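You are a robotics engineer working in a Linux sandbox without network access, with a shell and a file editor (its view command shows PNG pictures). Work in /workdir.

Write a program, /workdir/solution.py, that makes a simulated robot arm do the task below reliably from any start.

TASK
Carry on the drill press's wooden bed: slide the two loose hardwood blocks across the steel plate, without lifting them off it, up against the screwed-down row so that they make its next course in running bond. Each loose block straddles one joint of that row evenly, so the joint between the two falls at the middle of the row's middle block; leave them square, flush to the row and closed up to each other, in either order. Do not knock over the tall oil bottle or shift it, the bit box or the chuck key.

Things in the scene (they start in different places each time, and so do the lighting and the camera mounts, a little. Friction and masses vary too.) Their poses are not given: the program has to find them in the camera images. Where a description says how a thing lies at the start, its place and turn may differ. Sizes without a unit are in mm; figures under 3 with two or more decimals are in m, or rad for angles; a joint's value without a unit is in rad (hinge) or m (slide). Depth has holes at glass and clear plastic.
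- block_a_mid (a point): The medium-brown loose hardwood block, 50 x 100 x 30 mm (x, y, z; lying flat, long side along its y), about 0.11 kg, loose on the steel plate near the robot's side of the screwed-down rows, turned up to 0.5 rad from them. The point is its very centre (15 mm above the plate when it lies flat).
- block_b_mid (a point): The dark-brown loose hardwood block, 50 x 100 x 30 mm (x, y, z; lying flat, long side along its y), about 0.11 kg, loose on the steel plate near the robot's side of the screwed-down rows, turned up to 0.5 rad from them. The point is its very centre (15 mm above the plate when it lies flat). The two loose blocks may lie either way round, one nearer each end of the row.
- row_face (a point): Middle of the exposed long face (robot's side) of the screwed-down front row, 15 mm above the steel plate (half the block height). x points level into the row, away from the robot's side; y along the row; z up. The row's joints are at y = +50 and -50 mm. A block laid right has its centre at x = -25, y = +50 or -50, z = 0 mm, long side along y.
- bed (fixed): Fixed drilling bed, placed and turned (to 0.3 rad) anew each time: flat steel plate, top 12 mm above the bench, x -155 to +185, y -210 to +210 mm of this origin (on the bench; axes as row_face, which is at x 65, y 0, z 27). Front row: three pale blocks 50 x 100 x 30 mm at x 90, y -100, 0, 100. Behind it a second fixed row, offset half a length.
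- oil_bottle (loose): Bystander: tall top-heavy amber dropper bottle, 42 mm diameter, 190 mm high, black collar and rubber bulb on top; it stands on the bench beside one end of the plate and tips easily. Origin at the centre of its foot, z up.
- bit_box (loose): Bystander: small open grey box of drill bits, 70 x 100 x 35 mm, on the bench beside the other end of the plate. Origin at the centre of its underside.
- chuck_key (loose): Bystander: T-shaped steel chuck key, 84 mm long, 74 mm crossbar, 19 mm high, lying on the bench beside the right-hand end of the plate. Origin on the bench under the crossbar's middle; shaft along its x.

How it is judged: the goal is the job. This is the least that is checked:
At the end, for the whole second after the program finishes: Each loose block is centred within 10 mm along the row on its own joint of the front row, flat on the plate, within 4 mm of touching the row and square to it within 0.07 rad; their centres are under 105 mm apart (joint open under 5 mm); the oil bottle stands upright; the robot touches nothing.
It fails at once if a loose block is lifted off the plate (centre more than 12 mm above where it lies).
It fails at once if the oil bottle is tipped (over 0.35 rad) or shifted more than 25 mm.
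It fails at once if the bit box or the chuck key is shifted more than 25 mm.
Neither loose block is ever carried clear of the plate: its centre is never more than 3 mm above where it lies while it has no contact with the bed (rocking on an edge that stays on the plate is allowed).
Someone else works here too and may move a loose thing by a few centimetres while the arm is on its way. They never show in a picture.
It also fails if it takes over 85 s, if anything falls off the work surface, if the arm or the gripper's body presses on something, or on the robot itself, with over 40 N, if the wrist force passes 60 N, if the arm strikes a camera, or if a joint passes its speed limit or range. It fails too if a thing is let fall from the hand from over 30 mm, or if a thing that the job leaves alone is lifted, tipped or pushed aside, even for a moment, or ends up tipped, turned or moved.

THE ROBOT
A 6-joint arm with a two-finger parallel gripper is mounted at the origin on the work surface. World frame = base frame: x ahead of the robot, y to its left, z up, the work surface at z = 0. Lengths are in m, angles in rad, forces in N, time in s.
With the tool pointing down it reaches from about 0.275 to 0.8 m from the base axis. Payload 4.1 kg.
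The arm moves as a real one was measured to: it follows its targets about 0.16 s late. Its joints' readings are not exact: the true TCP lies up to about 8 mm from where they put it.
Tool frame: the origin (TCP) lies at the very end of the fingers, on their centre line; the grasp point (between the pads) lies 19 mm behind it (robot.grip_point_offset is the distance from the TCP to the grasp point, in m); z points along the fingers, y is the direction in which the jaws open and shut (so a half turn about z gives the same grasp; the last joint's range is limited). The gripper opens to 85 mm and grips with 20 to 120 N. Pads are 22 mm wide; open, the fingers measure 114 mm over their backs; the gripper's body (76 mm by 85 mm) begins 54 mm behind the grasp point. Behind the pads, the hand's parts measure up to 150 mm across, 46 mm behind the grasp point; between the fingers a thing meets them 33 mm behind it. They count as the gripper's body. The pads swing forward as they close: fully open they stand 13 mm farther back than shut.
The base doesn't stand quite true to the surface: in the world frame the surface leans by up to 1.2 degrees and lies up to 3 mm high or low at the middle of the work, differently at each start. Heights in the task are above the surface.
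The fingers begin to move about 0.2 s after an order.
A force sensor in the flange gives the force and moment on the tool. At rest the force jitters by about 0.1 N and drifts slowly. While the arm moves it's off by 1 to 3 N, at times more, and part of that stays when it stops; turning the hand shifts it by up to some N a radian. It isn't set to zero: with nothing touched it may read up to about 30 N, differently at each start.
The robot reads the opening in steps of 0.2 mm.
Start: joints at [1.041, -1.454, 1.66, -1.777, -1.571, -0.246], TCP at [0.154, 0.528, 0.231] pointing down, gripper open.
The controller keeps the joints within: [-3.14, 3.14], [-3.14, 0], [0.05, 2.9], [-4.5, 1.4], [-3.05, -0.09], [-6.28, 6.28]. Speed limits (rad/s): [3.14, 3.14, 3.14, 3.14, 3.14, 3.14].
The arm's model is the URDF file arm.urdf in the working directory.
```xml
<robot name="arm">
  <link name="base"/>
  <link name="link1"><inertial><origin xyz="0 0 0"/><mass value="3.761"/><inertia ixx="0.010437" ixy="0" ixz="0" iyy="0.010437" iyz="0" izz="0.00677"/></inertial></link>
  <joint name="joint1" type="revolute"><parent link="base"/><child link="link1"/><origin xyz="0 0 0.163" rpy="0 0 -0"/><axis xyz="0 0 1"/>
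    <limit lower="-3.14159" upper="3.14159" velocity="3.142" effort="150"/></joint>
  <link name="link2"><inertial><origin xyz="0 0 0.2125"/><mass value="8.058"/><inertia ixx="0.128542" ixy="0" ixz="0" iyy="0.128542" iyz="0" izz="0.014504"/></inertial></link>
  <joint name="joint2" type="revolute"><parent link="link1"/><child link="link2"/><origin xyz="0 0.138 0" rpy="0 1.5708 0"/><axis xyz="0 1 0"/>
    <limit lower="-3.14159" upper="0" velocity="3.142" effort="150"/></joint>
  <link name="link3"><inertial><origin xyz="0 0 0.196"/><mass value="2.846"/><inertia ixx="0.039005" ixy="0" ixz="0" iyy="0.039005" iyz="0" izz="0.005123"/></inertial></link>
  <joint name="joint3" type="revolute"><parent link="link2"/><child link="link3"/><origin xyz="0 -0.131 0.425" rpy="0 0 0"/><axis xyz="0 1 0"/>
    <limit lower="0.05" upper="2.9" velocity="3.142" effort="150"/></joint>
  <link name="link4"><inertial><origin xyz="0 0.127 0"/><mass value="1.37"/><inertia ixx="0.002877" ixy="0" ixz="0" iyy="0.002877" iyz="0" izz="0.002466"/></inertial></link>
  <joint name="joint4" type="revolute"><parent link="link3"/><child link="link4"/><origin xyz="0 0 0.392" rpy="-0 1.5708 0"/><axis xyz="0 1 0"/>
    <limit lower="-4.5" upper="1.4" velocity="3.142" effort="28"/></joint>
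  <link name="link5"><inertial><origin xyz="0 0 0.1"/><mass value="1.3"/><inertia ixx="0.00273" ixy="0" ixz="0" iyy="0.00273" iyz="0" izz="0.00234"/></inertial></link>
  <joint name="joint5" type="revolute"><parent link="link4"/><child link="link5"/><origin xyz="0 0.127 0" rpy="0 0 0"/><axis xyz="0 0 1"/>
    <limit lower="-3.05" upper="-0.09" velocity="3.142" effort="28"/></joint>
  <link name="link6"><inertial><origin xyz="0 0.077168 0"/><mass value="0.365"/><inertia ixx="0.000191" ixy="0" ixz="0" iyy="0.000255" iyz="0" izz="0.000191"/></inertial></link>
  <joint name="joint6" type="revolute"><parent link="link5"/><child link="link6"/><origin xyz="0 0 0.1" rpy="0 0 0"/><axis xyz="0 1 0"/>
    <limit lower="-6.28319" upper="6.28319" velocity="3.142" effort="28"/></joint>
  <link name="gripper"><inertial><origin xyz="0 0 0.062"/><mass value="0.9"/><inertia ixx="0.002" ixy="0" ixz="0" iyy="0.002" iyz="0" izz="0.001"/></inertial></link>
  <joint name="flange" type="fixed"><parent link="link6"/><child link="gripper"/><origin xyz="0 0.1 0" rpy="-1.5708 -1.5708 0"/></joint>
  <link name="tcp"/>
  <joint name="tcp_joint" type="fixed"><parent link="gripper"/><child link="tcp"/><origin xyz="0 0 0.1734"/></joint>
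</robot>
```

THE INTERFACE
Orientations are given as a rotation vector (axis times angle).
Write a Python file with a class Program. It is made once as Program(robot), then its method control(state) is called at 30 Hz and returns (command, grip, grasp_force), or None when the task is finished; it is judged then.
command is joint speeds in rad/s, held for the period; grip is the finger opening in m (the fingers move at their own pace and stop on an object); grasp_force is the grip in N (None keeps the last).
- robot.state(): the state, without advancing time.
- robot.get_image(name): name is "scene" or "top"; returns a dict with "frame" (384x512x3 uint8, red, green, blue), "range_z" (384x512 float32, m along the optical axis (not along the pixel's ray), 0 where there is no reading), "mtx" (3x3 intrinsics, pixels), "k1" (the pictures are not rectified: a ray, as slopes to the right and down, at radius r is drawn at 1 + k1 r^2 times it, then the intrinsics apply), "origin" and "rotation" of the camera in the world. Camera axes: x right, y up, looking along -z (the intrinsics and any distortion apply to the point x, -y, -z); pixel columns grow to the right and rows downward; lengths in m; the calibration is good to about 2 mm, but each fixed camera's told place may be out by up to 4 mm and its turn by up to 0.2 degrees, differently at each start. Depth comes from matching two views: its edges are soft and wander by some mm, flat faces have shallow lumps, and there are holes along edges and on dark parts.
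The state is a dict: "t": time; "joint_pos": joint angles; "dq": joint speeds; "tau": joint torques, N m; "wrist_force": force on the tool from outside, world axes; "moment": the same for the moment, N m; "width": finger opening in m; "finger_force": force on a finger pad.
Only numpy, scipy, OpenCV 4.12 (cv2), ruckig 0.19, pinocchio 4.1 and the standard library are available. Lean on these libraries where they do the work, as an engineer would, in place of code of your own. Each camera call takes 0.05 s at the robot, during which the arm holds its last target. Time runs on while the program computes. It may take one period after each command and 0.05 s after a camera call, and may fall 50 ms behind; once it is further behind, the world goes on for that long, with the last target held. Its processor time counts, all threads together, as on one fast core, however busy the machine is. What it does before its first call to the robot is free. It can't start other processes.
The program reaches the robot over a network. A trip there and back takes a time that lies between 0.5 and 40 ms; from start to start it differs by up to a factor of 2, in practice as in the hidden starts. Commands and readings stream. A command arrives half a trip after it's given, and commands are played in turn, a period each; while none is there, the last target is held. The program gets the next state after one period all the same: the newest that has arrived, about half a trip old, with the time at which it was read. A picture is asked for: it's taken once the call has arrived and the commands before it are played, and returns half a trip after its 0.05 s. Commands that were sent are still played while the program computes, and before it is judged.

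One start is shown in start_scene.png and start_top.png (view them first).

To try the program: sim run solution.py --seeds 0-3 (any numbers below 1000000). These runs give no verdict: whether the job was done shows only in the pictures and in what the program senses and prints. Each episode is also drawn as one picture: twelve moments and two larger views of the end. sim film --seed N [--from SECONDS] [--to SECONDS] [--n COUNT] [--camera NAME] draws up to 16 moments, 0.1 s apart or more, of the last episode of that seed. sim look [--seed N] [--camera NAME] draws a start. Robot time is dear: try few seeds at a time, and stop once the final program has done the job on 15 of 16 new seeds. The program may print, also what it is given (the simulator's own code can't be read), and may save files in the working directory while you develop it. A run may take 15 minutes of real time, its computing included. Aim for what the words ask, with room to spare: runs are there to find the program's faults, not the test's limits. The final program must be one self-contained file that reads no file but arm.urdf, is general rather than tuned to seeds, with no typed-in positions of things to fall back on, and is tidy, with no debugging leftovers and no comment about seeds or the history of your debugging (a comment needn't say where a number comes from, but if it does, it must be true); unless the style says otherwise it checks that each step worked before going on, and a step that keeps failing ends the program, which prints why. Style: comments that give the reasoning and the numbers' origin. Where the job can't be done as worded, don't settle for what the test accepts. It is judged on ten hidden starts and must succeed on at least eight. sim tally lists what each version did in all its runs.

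View /workdir/start_scene.png

View /workdir/start_top.png

```bash
cd /workdir; ls -la; cat arm.urdf | head -50; sim --help; nproc; python3 -c "import matplotlib; print(matplotlib.__version__)"
```

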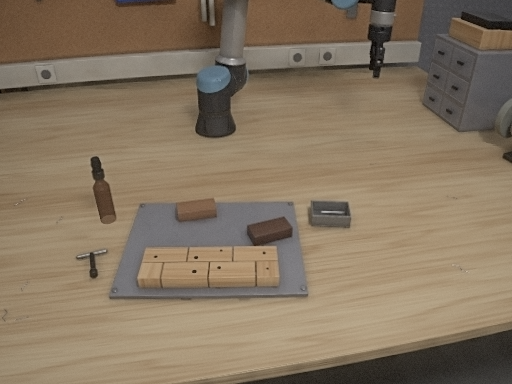

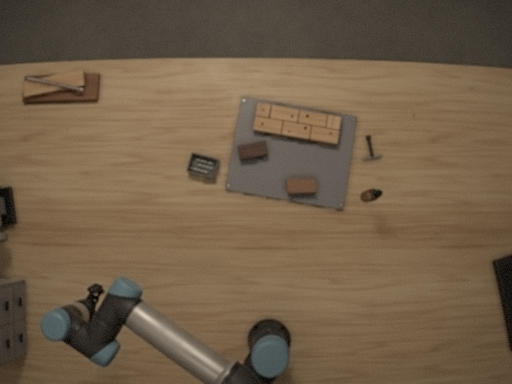

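```text
total 500
drwxr-xr-x  3 agent agent   4096 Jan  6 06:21 .
drwxr-xr-x 23 root  root    4096 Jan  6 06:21 ..
-rw-r--r--  1 agent agent   2853 Jan  1  1970 arm.urdf
drwxr-xr-x  2 agent agent   4096 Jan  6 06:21 pics
-rw-r--r--  1 agent agent 248155 Jan  1  1970 start_scene.png
-rw-r--r--  1 agent agent 244513 Jan  1  1970 start_top.png
<robot name="arm">
  <link name="base"/>
  <link name="link1"><inertial><origin xyz="0 0 0"/><mass value="3.761"/><inertia ixx="0.010437" ixy="0" ixz="0" iyy="0.010437" iyz="0" izz="0.00677"/></inertial></link>
  <joint name="joint1" type="revolute"><parent link="base"/><child link="link1"/><origin xyz="0 0 0.163" rpy="0 0 -0"/><axis xyz="0 0 1"/>
    <limit lower="-3.14159" upper="3.14159" velocity="3.142" effort="150"/></joint>
  <link name="link2"><inertial><origin xyz="0 0 0.2125"/><mass value="8.058"/><inertia ixx="0.128542" ixy="0" ixz="0" iyy="0.128542" iyz="0" izz="0.014504"/></inertial></link>
  <joint name="joint2" type="revolute"><parent link="link1"/><child link="link2"/><origin xyz="0 0.138 0" rpy="0 1.5708 0"/><axis xyz="0 1 0"/>
    <limit lower="-3.14159" upper="0" velocity="3.142" effort="150"/></joint>
  <link name="link3"><inertial><origin xyz="0 0 0.196"/><mass value="2.846"/><inertia ixx="0.039005" ixy="0" ixz="0" iyy="0.039005" iyz="0" izz="0.005123"/></inertial></link>
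  <joint name="joint3" type="revolute"><parent link="link2"/><child link="link3"/><origin xyz="0 -0.131 0.425" rpy="0 0 0"/><axis xyz="0 1 0"/>
    <limit lower="0.05" upper="2.9" velocity="3.142" effort="150"/></joint>
  <link name="link4"><inertial><origin xyz="0 0.127 0"/><mass value="1.37"/><inertia ixx="0.002877" ixy="0" ixz="0" iyy="0.002877" iyz="0" izz="0.002466"/></inertial></link>
  <joint name="joint4" type="revolute"><parent link="link3"/><child link="link4"/><origin xyz="0 0 0.392" rpy="-0 1.5708 0"/><axis xyz="0 1 0"/>
    <limit lower="-4.5" upper="1.4" velocity="3.142" effort="28"/></joint>
  <link name="link5"><inertial><origin xyz="0 0 0.1"/><mass value="1.3"/><inertia ixx="0.00273" ixy="0" ixz="0" iyy="0.00273" iyz="0" izz="0.00234"/></inertial></link>
  <joint name="joint5" type="revolute"><parent link="link4"/><child link="link5"/><origin xyz="0 0.127 0" rpy="0 0 0"/><axis xyz="0 0 1"/>
    <limit lower="-3.05" upper="-0.09" velocity="3.142" effort="28"/></joint>
  <link name="link6"><inertial><origin xyz="0 0.077168 0"/><mass value="0.365"/><inertia ixx="0.000191" ixy="0" ixz="0" iyy="0.000255" iyz="0" izz="0.000191"/></inertial></link>
  <joint name="joint6" type="revolute"><parent link="link5"/><child link="link6"/><origin xyz="0 0 0.1" rpy="0 0 0"/><axis xyz="0 1 0"/>
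    <limit lower="-6.28319" upper="6.28319" velocity="3.142" effort="28"/></joint>
  <link name="gripper"><inertial><origin xyz="0 0 0.062"/><mass value="0.9"/><inertia ixx="0.002" ixy="0" ixz="0" iyy="0.002" iyz="0" izz="0.001"/></inertial></link>
  <joint name="flange" type="fixed"><parent link="link6"/><child link="gripper"/><origin xyz="0 0.1 0" rpy="-1.5708 -1.5708 0"/></joint>
  <link name="tcp"/>
  <joint name="tcp_joint" type="fixed"><parent link="gripper"/><child link="tcp"/><origin xyz="0 0 0.1734"/></joint>
</robot>usage: sim [-h] {run,look,film,tally} ...

positional arguments:
  {run,look,film,tally}

options:
  -h, --help            show this help message and exit
4
Traceback (most recent call last):
  File "<string>", line 1, in <module>
    import matplotlib; print(matplotlib.__version__)
    ^^^^^^^^^^^^^^^^^
ModuleNotFoundError: No module named 'matplotlib'
```

```bash
cd /workdir; sim run --help; sim look --help; sim film --help; ls pics; mkdir -p dev; cat > dev/grab.py <<'E'
import numpy as np, pickle, time, os
class Program:
    def __init__(s, robot):
        s.r=robot
        d={'state':robot.state()}
        for n in ('scene','top'):
            d[n]=[robot.get_image(n) for _ in range(3)]
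        print([a for a in dir(robot) if not a.startswith('_')], robot.grip_point_offset, d['state'], robot.state()['t'])
        pickle.dump(d,open('/workdir/dev/g_%d.pkl'%time.time_ns(),'wb'))
    def control(s,st): return None
E
sim run dev/grab.py --seeds 0-7; ls dev pics
```

```text
usage: sim run [-h] [--seeds SEEDS] [--film] program

positional arguments:
  program

options:
  -h, --help     show this help message and exit
  --seeds SEEDS
  --film
usage: sim look [-h] [--seed SEED] [--camera CAMERA]

options:
  -h, --help       show this help message and exit
  --seed SEED
  --camera CAMERA
usage: sim film [-h] [--seed SEED] [--from START] [--to STOP] [--n N]
                [--camera CAMERA]

options:
  -h, --help       show this help message and exit
  --seed SEED
  --from START
  --to STOP
  --n N
  --camera CAMERA
seed 0: ran (1.67 s)
  peaks (forces smoothed over 0.04 s; joint_speed as a share of its limit): {'wrist_N': 0.02, 'joint_speed': 0.0}
  printed:
    ['PlanningError', 'get_image', 'grip_point_offset', 'state'] 0.0187 {'t': 0.0, 'joint_pos': array([ 1.040892, -1.453512,  1.66002 , -1.777296, -1.5708  , -0.246132]), 'dq': array([ 9.81635619e-04, -9.40649048e-04, -1.81659948e-03, -1.50137768e-03,
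           -1.85908091e-03,  2.14230753e-06]), 'tau': array([-2.01646045e-02, -2.84355929e+01, -2.25634303e+01, -2.48573658e+00,
           -5.88003328e-03,  4.02300938e-03]), 'wrist_force': array([ 2.54617252,  4.64084576, -7.75728384]), 'moment': array([ 0.1209075 , -0.15367214, -0.0513348 ]), 'finger_force': 0.0, 'width': 0.085344} 0.375
seed 1: ran (1.64 s)
  peaks (forces smoothed over 0.04 s; joint_speed as a share of its limit): {'wrist_N': 0.03, 'joint_speed': 0.0}
  printed:
    ['PlanningError', 'get_image', 'grip_point_offset', 'state'] 0.0187 {'t': 0.0, 'joint_pos': array([ 1.040904, -1.453488,  1.660008, -1.777308, -1.5708  , -0.246096]), 'dq': array([-0.0005888 ,  0.00038076, -0.00200293, -0.00013052,  0.00213715,
            0.00230328]), 'tau': array([-5.40706462e-01, -2.77189165e+01, -2.26709353e+01, -2.51545557e+00,
           -7.34419706e-03,  9.30621441e-03]), 'wrist_force': array([ 0.62122944, -4.60456638, -2.00518556]), 'moment': array([-0.04400054,  0.02058987, -0.04709537]), 'finger_force': 0.0, 'width': 0.085344} 0.3417
seed 2: ran (1.65 s)
  peaks (forces smoothed over 0.04 s; joint_speed as a share of its limit): {'wrist_N': 0.02, 'joint_speed': 0.0}
  printed:
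    ['PlanningError', 'get_image', 'grip_point_offset', 'state'] 0.0187 {'t': 0.0, 'joint_pos': array([ 1.040928, -1.453488,  1.660008, -1.777296, -1.570812, -0.246084]), 'dq': array([-0.0008989 , -0.00118113,  0.00130582,  0.00102633,  0.00125597,
           -0.00179954]), 'tau': array([ 1.04344957e-01, -2.86244992e+01, -2.25374001e+01, -2.47877982e+00,
           -1.79574261e-03, -7.14472061e-03]), 'wrist_force': array([-0.19263173, -1.60637729, -6.70507737]), 'moment': array([ 0.05092235,  0.09542019, -0.02307878]), 'finger_force': 0.0, 'width': 0.085344} 0.35
seed 3: ran (1.67 s)
  peaks (forces smoothed over 0.04 s; joint_speed as a share of its limit): {'wrist_N': 0.02, 'joint_speed': 0.0}
  printed:
    ['PlanningError', 'get_image', 'grip_point_offset', 'state'] 0.0187 {'t': 0.0, 'joint_pos': array([ 1.040904, -1.4535  ,  1.659996, -1.777296, -1.570776, -0.246096]), 'dq': array([-0.00081475,  0.00129508,  0.00014798,  0.00164698, -0.00030128,
           -0.0016253 ]), 'tau': array([ 6.28995791e-01, -2.86898221e+01, -2.25291939e+01, -2.46521239e+00,
            3.25104831e-02, -1.43885496e-03]), 'wrist_force': array([2.2453253 , 0.11460664, 0.45117132]), 'moment': array([-0.00212224, -0.02963021, -0.01033205]), 'finger_force': 0.0, 'width': 0.085344} 0.3667
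seed 4: ran (1.65 s)
  peaks (forces smoothed over 0.04 s; joint_speed as a share of its limit): {'wrist_N': 0.03, 'joint_speed': 0.0}
  printed:
    ['PlanningError', 'get_image', 'grip_point_offset', 'state'] 0.0187 {'t': 0.0, 'joint_pos': array([ 1.040904, -1.453488,  1.660008, -1.777284, -1.570788, -0.246096]), 'dq': array([-0.00043413,  0.00043251, -0.00036149, -0.00134476, -0.00075669,
            0.0005227 ]), 'tau': array([-3.88283799e-01, -2.77515957e+01, -2.26772214e+01, -2.51251304e+00,
           -1.76685357e-02, -5.51167189e-03]), 'wrist_force': array([-5.7283203 , -0.59157375, -1.66808314]), 'moment': array([ 0.00200878,  0.17734617, -0.05587661]), 'finger_force': 0.0, 'width': 0.085344} 0.35
seed 5: ran (1.66 s)
  peaks (forces smoothed over 0.04 s; joint_speed as a share of its limit): {'wrist_N': 0.01, 'joint_speed': 0.0}
  printed:
    ['PlanningError', 'get_image', 'grip_point_offset', 'state'] 0.0187 {'t': 0.0, 'joint_pos': array([ 1.040904, -1.453512,  1.660008, -1.77732 , -1.570788, -0.24612 ]), 'dq': array([ 4.88495825e-04,  2.66024689e-03, -1.44015586e-03, -2.02130446e-03,
            4.97424958e-04,  5.67047923e-05]), 'tau': array([-2.40467165e-02, -2.86828450e+01, -2.25430630e+01, -2.46850792e+00,
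           -2.15595944e-02,  4.60728606e-03]), 'wrist_force': array([ 0.95677388, -5.42028434, -1.09787099]), 'moment': array([-0.32491854, -0.104851  ,  0.22483159]), 'finger_force': 0.0, 'width': 0.085344} 0.3583
seed 6: ran (1.66 s)
  peaks (forces smoothed over 0.04 s; joint_speed as a share of its limit): {'wrist_N': 0.02, 'joint_speed': 0.0}
  printed:
    ['PlanningError', 'get_image', 'grip_point_offset', 'state'] 0.0187 {'t': 0.0, 'joint_pos': array([ 1.04088 , -1.453512,  1.660008, -1.777308, -1.570812, -0.246084]), 'dq': array([-1.62602096e-03,  2.16723981e-03,  3.22353304e-05, -1.27505927e-03,
           -9.81883199e-04,  8.06698068e-04]), 'tau': array([-4.73047622e-01, -2.79355511e+01, -2.26468786e+01, -2.49536303e+00,
           -8.50221126e-03,  4.43117204e-03]), 'wrist_force': array([-2.31809232,  6.25607063,  0.67550602]), 'moment': array([0.16522076, 0.04760914, 0.06338416]), 'finger_force': 0.0, 'width': 0.085344} 0.3583
seed 7: ran (1.67 s)
  peaks (forces smoothed over 0.04 s; joint_speed as a share of its limit): {'wrist_N': 0.03, 'joint_speed': 0.0}
  printed:
    ['PlanningError', 'get_image', 'grip_point_offset', 'state'] 0.0187 {'t': 0.0, 'joint_pos': array([ 1.040892, -1.453488,  1.659996, -1.777332, -1.570788, -0.24612 ]), 'dq': array([-1.15099130e-03,  8.48051556e-05,  4.28785589e-05,  1.46492951e-04,
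            1.84204495e-03, -1.40952527e-03]), 'tau': array([ 2.91311791e-01, -2.88141665e+01, -2.25139717e+01, -2.44751380e+00,
           -3.18860252e-03, -1.39126552e-02]), 'wrist_force': array([ 1.33063137, -4.37868354,  0.45477642]), 'moment': array([-0.08741938, -0.03085033,  0.00173477]), 'finger_force': 0.0, 'width': 0.085344} 0.3667
8 run
dev:
g_1799216528275242781.pkl
g_1799216528368903166.pkl
g_1799216528401690573.pkl
g_1799216528403506953.pkl
g_1799216534914832785.pkl
g_1799216535354372219.pkl
g_1799216535379973728.pkl
g_1799216535428126375.pkl
grab.py

pics:
```

```bash
cd /workdir; cat > dev/v.py <<'E'
import numpy as np,pickle,glob,cv2
fs=sorted(glob.glob('dev/g_*.pkl'))
np.set_printoptions(precision=4,suppress=True)
T=[];S=[]
for f in fs:
    d=pickle.load(open(f,'rb'))
    for n in ('scene','top'):
        im=d[n][0]
        print(n,im['mtx'].ravel()[[0,2,4,5]],im['k1'],im['origin'],im['rotation'], (im['range_z']==0).mean(), np.std((d[n][0]['range_z']-d[n][1]['range_z'])[(d[n][0]['range_z']>0)&(d[n][1]['range_z']>0)]))
    T.append(d['top'][0]['frame'][40:260,100:420]);S.append(d['scene'][0]['frame'][130:350,50:400])
def grid(L): return np.vstack([np.hstack(L[i:i+3]) for i in (0,3,6)])
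cv2.imwrite('dev/t.png',cv2.resize(grid(T+[T[0]*0]),None,fx=1.6,fy=1.6,interpolation=cv2.INTER_CUBIC)[...,::-1])
cv2.imwrite('dev/s.png',cv2.resize(grid(S+[S[0]*0]),None,fx=1.6,fy=1.6,interpolation=cv2.INTER_CUBIC)[...,::-1])
E
python3 dev/v.py
```

View /workdir/dev/t.png

View /workdir/dev/s.png

```text
scene [431.0262 255.272  431.0262 187.9884] -0.10164442370136063 [ 1.4682 -0.1253  0.7022] [0.7857 0.6664 1.2983] 0.043782552083333336 0.0060165697
top [451.8403 257.7406 451.8403 184.8689] -0.1809695476020538 [0.3635 0.0289 1.5737] [ 0.0898 -0.0702 -1.5464] 0.029398600260416668 0.00676561
scene [431.0262 255.272  431.0262 187.9884] -0.10164442370136063 [ 1.481  -0.1149  0.6864] [0.7923 0.6895 1.2965] 0.045552571614583336 0.0062107574
top [451.8403 257.7406 451.8403 184.8689] -0.1809695476020538 [0.376  0.033  1.5768] [ 0.0804 -0.0899 -1.5539] 0.024622599283854168 0.006888737
scene [431.0262 255.272  431.0262 187.9884] -0.10164442370136063 [ 1.4637 -0.1177  0.6986] [0.8062 0.6694 1.3032] 0.0442047119140625 0.005901173
top [451.8403 257.7406 451.8403 184.8689] -0.1809695476020538 [0.3875 0.0099 1.5546] [ 0.087  -0.072  -1.5757] 0.0247650146484375 0.0066604577
scene [431.0262 255.272  431.0262 187.9884] -0.10164442370136063 [ 1.4762 -0.1312  0.646 ] [0.8384 0.6915 1.2604] 0.049596150716145836 0.00629775
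top [451.8403 257.7406 451.8403 184.8689] -0.1809695476020538 [0.398  0.0387 1.5771] [ 0.0725 -0.0721 -1.5898] 0.027674357096354168 0.007044211
scene [431.0262 255.272  431.0262 187.9884] -0.10164442370136063 [ 1.4691 -0.1351  0.6806] [0.8303 0.6651 1.3102] 0.047576904296875 0.005938356
top [451.8403 257.7406 451.8403 184.8689] -0.1809695476020538 [0.3814 0.0226 1.5653] [ 0.0795 -0.0735 -1.5845] 0.026941935221354168 0.0068976087
scene [431.0262 255.272  431.0262 187.9884] -0.10164442370136063 [ 1.4878 -0.0932  0.677 ] [0.817  0.7135 1.2756] 0.046513875325520836 0.0058148927
top [451.8403 257.7406 451.8403 184.8689] -0.1809695476020538 [0.3911 0.0298 1.5838] [ 0.0835 -0.0717 -1.5565] 0.027750651041666668 0.0070793447
scene [431.0262 255.272  431.0262 187.9884] -0.10164442370136063 [ 1.4744 -0.1198  0.6793] [0.8182 0.6836 1.2767] 0.04150390625 0.005881591
top [451.8403 257.7406 451.8403 184.8689] -0.1809695476020538 [0.4312 0.0176 1.571 ] [ 0.0598 -0.0571 -1.5581] 0.026418050130208332 0.006911688
scene [431.0262 255.272  431.0262 187.9884] -0.10164442370136063 [ 1.452  -0.1395  0.6674] [0.807  0.6807 1.2678] 0.0400238037109375 0.005785342
top [451.8403 257.7406 451.8403 184.8689] -0.1809695476020538 [0.3546 0.0033 1.5577] [ 0.1148 -0.0727 -1.5412] 0.027150472005208332 0.0067274077
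```

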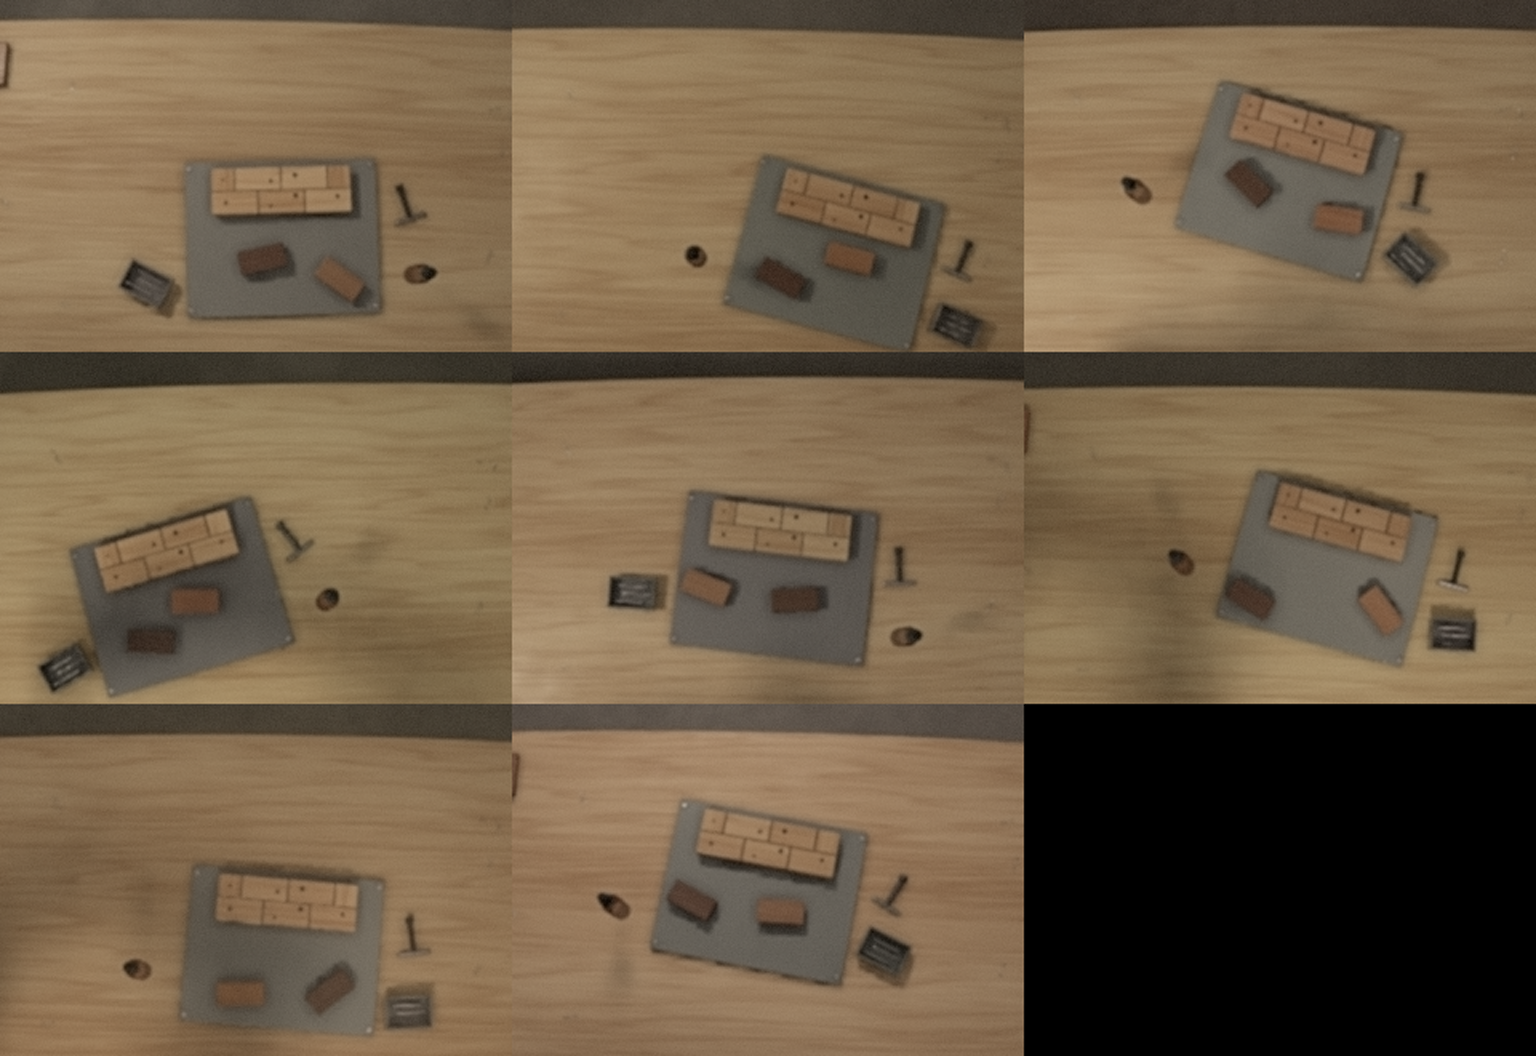

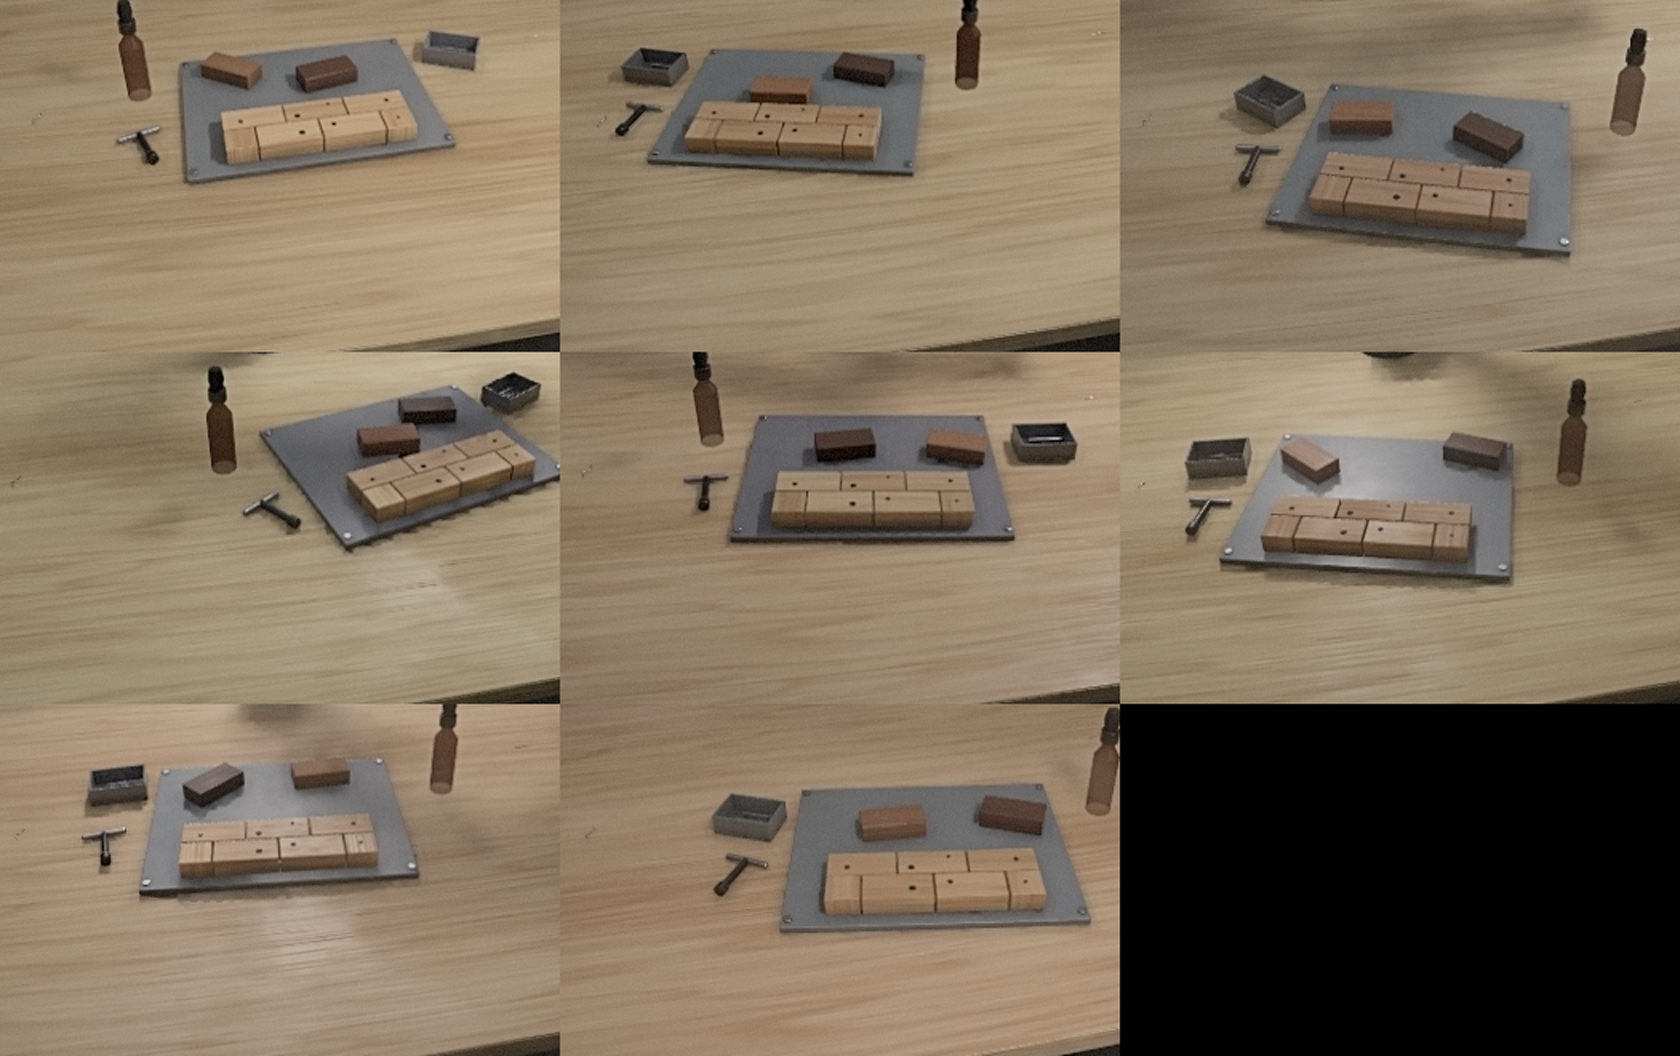

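```bash
cd /workdir; cat > dev/v2.py <<'E'
import numpy as np,pickle,glob,cv2
from scipy.spatial.transform import Rotation as Ro
fs=sorted(glob.glob('dev/g_*.pkl'))
np.set_printoptions(precision=4,suppress=True)
def cloud(ims):
    im=ims[0];K=im['mtx'];v,u=np.mgrid[:384,:512]
    p=cv2.undistortPointsIter(np.stack([u,v],-1).reshape(-1,1,2).astype(float),K,np.array([im['k1'],0,0,0]),None,None,(3,30,1e-9)).reshape(384,512,2)
    D=np.array([i['range_z'] for i in ims]);n=(D>0).sum(0);d=D.sum(0)/np.maximum(n,1);d[n==0]=np.nan
    c=np.stack([p[...,0]*d,-p[...,1]*d,-d],-1)
    return c@Ro.from_rotvec(im['rotation']).as_matrix().T+im['origin']
rows=[]
for f in fs[:4]:
    d=pickle.load(open(f,'rb'));r=[]
    for n,sl in(('top',np.s_[40:260,100:420]),('scene',np.s_[130:350,50:400])):
        P=cloud(d[n]);m=(abs(P[...,2])<.03)&(P[...,0]>.25)&(P[...,0]<.85)&(abs(P[...,1])<.55)
        Q=P[m]
        for k in range(8):
            A=np.c_[Q[:,0]-.55,Q[:,1],np.ones(len(Q))]
            if k==0: w=np.ones(len(Q),bool)
            c=np.linalg.lstsq(A[w],Q[w,2],rcond=None)[0];e=Q[:,2]-A@c;w=abs(e)<max(.004,.012-.002*k)
        print(n,c,e[w].std())
        H=P[...,2]-(c[0]*(P[...,0]-.55)+c[1]*P[...,1]+c[2])
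        im=cv2.applyColorMap(np.clip((np.nan_to_num(H)+.01)/.065*255,0,255).astype('u1'),cv2.COLORMAP_TURBO);im[np.isnan(H)]=0
        r.append(im[sl])
    rows.append(np.hstack(r))
cv2.imwrite('dev/t.png',cv2.resize(np.vstack(rows),None,fx=2,fy=2,interpolation=cv2.INTER_NEAREST))
E
python3 dev/v2.py
```

View /workdir/dev/t.png

```text
top [0.0201 0.0039 0.0044] 0.001964635167626433
scene [ 0.0207  0.0043 -0.0038] 0.0013893373715837985
top [0.0049 0.0137 0.0018] 0.0019713428976137035
scene [ 0.0049  0.0175 -0.0047] 0.001348553672008377
top [-0.0004  0.0122  0.0043] 0.0019470833199418303
scene [-0.0036  0.0135  0.0088] 0.0014040886456717298
top [-0.0197  0.0029  0.0007] 0.0019462482255541425
scene [-0.0153  0.0012 -0.0037] 0.001330727417359558
```

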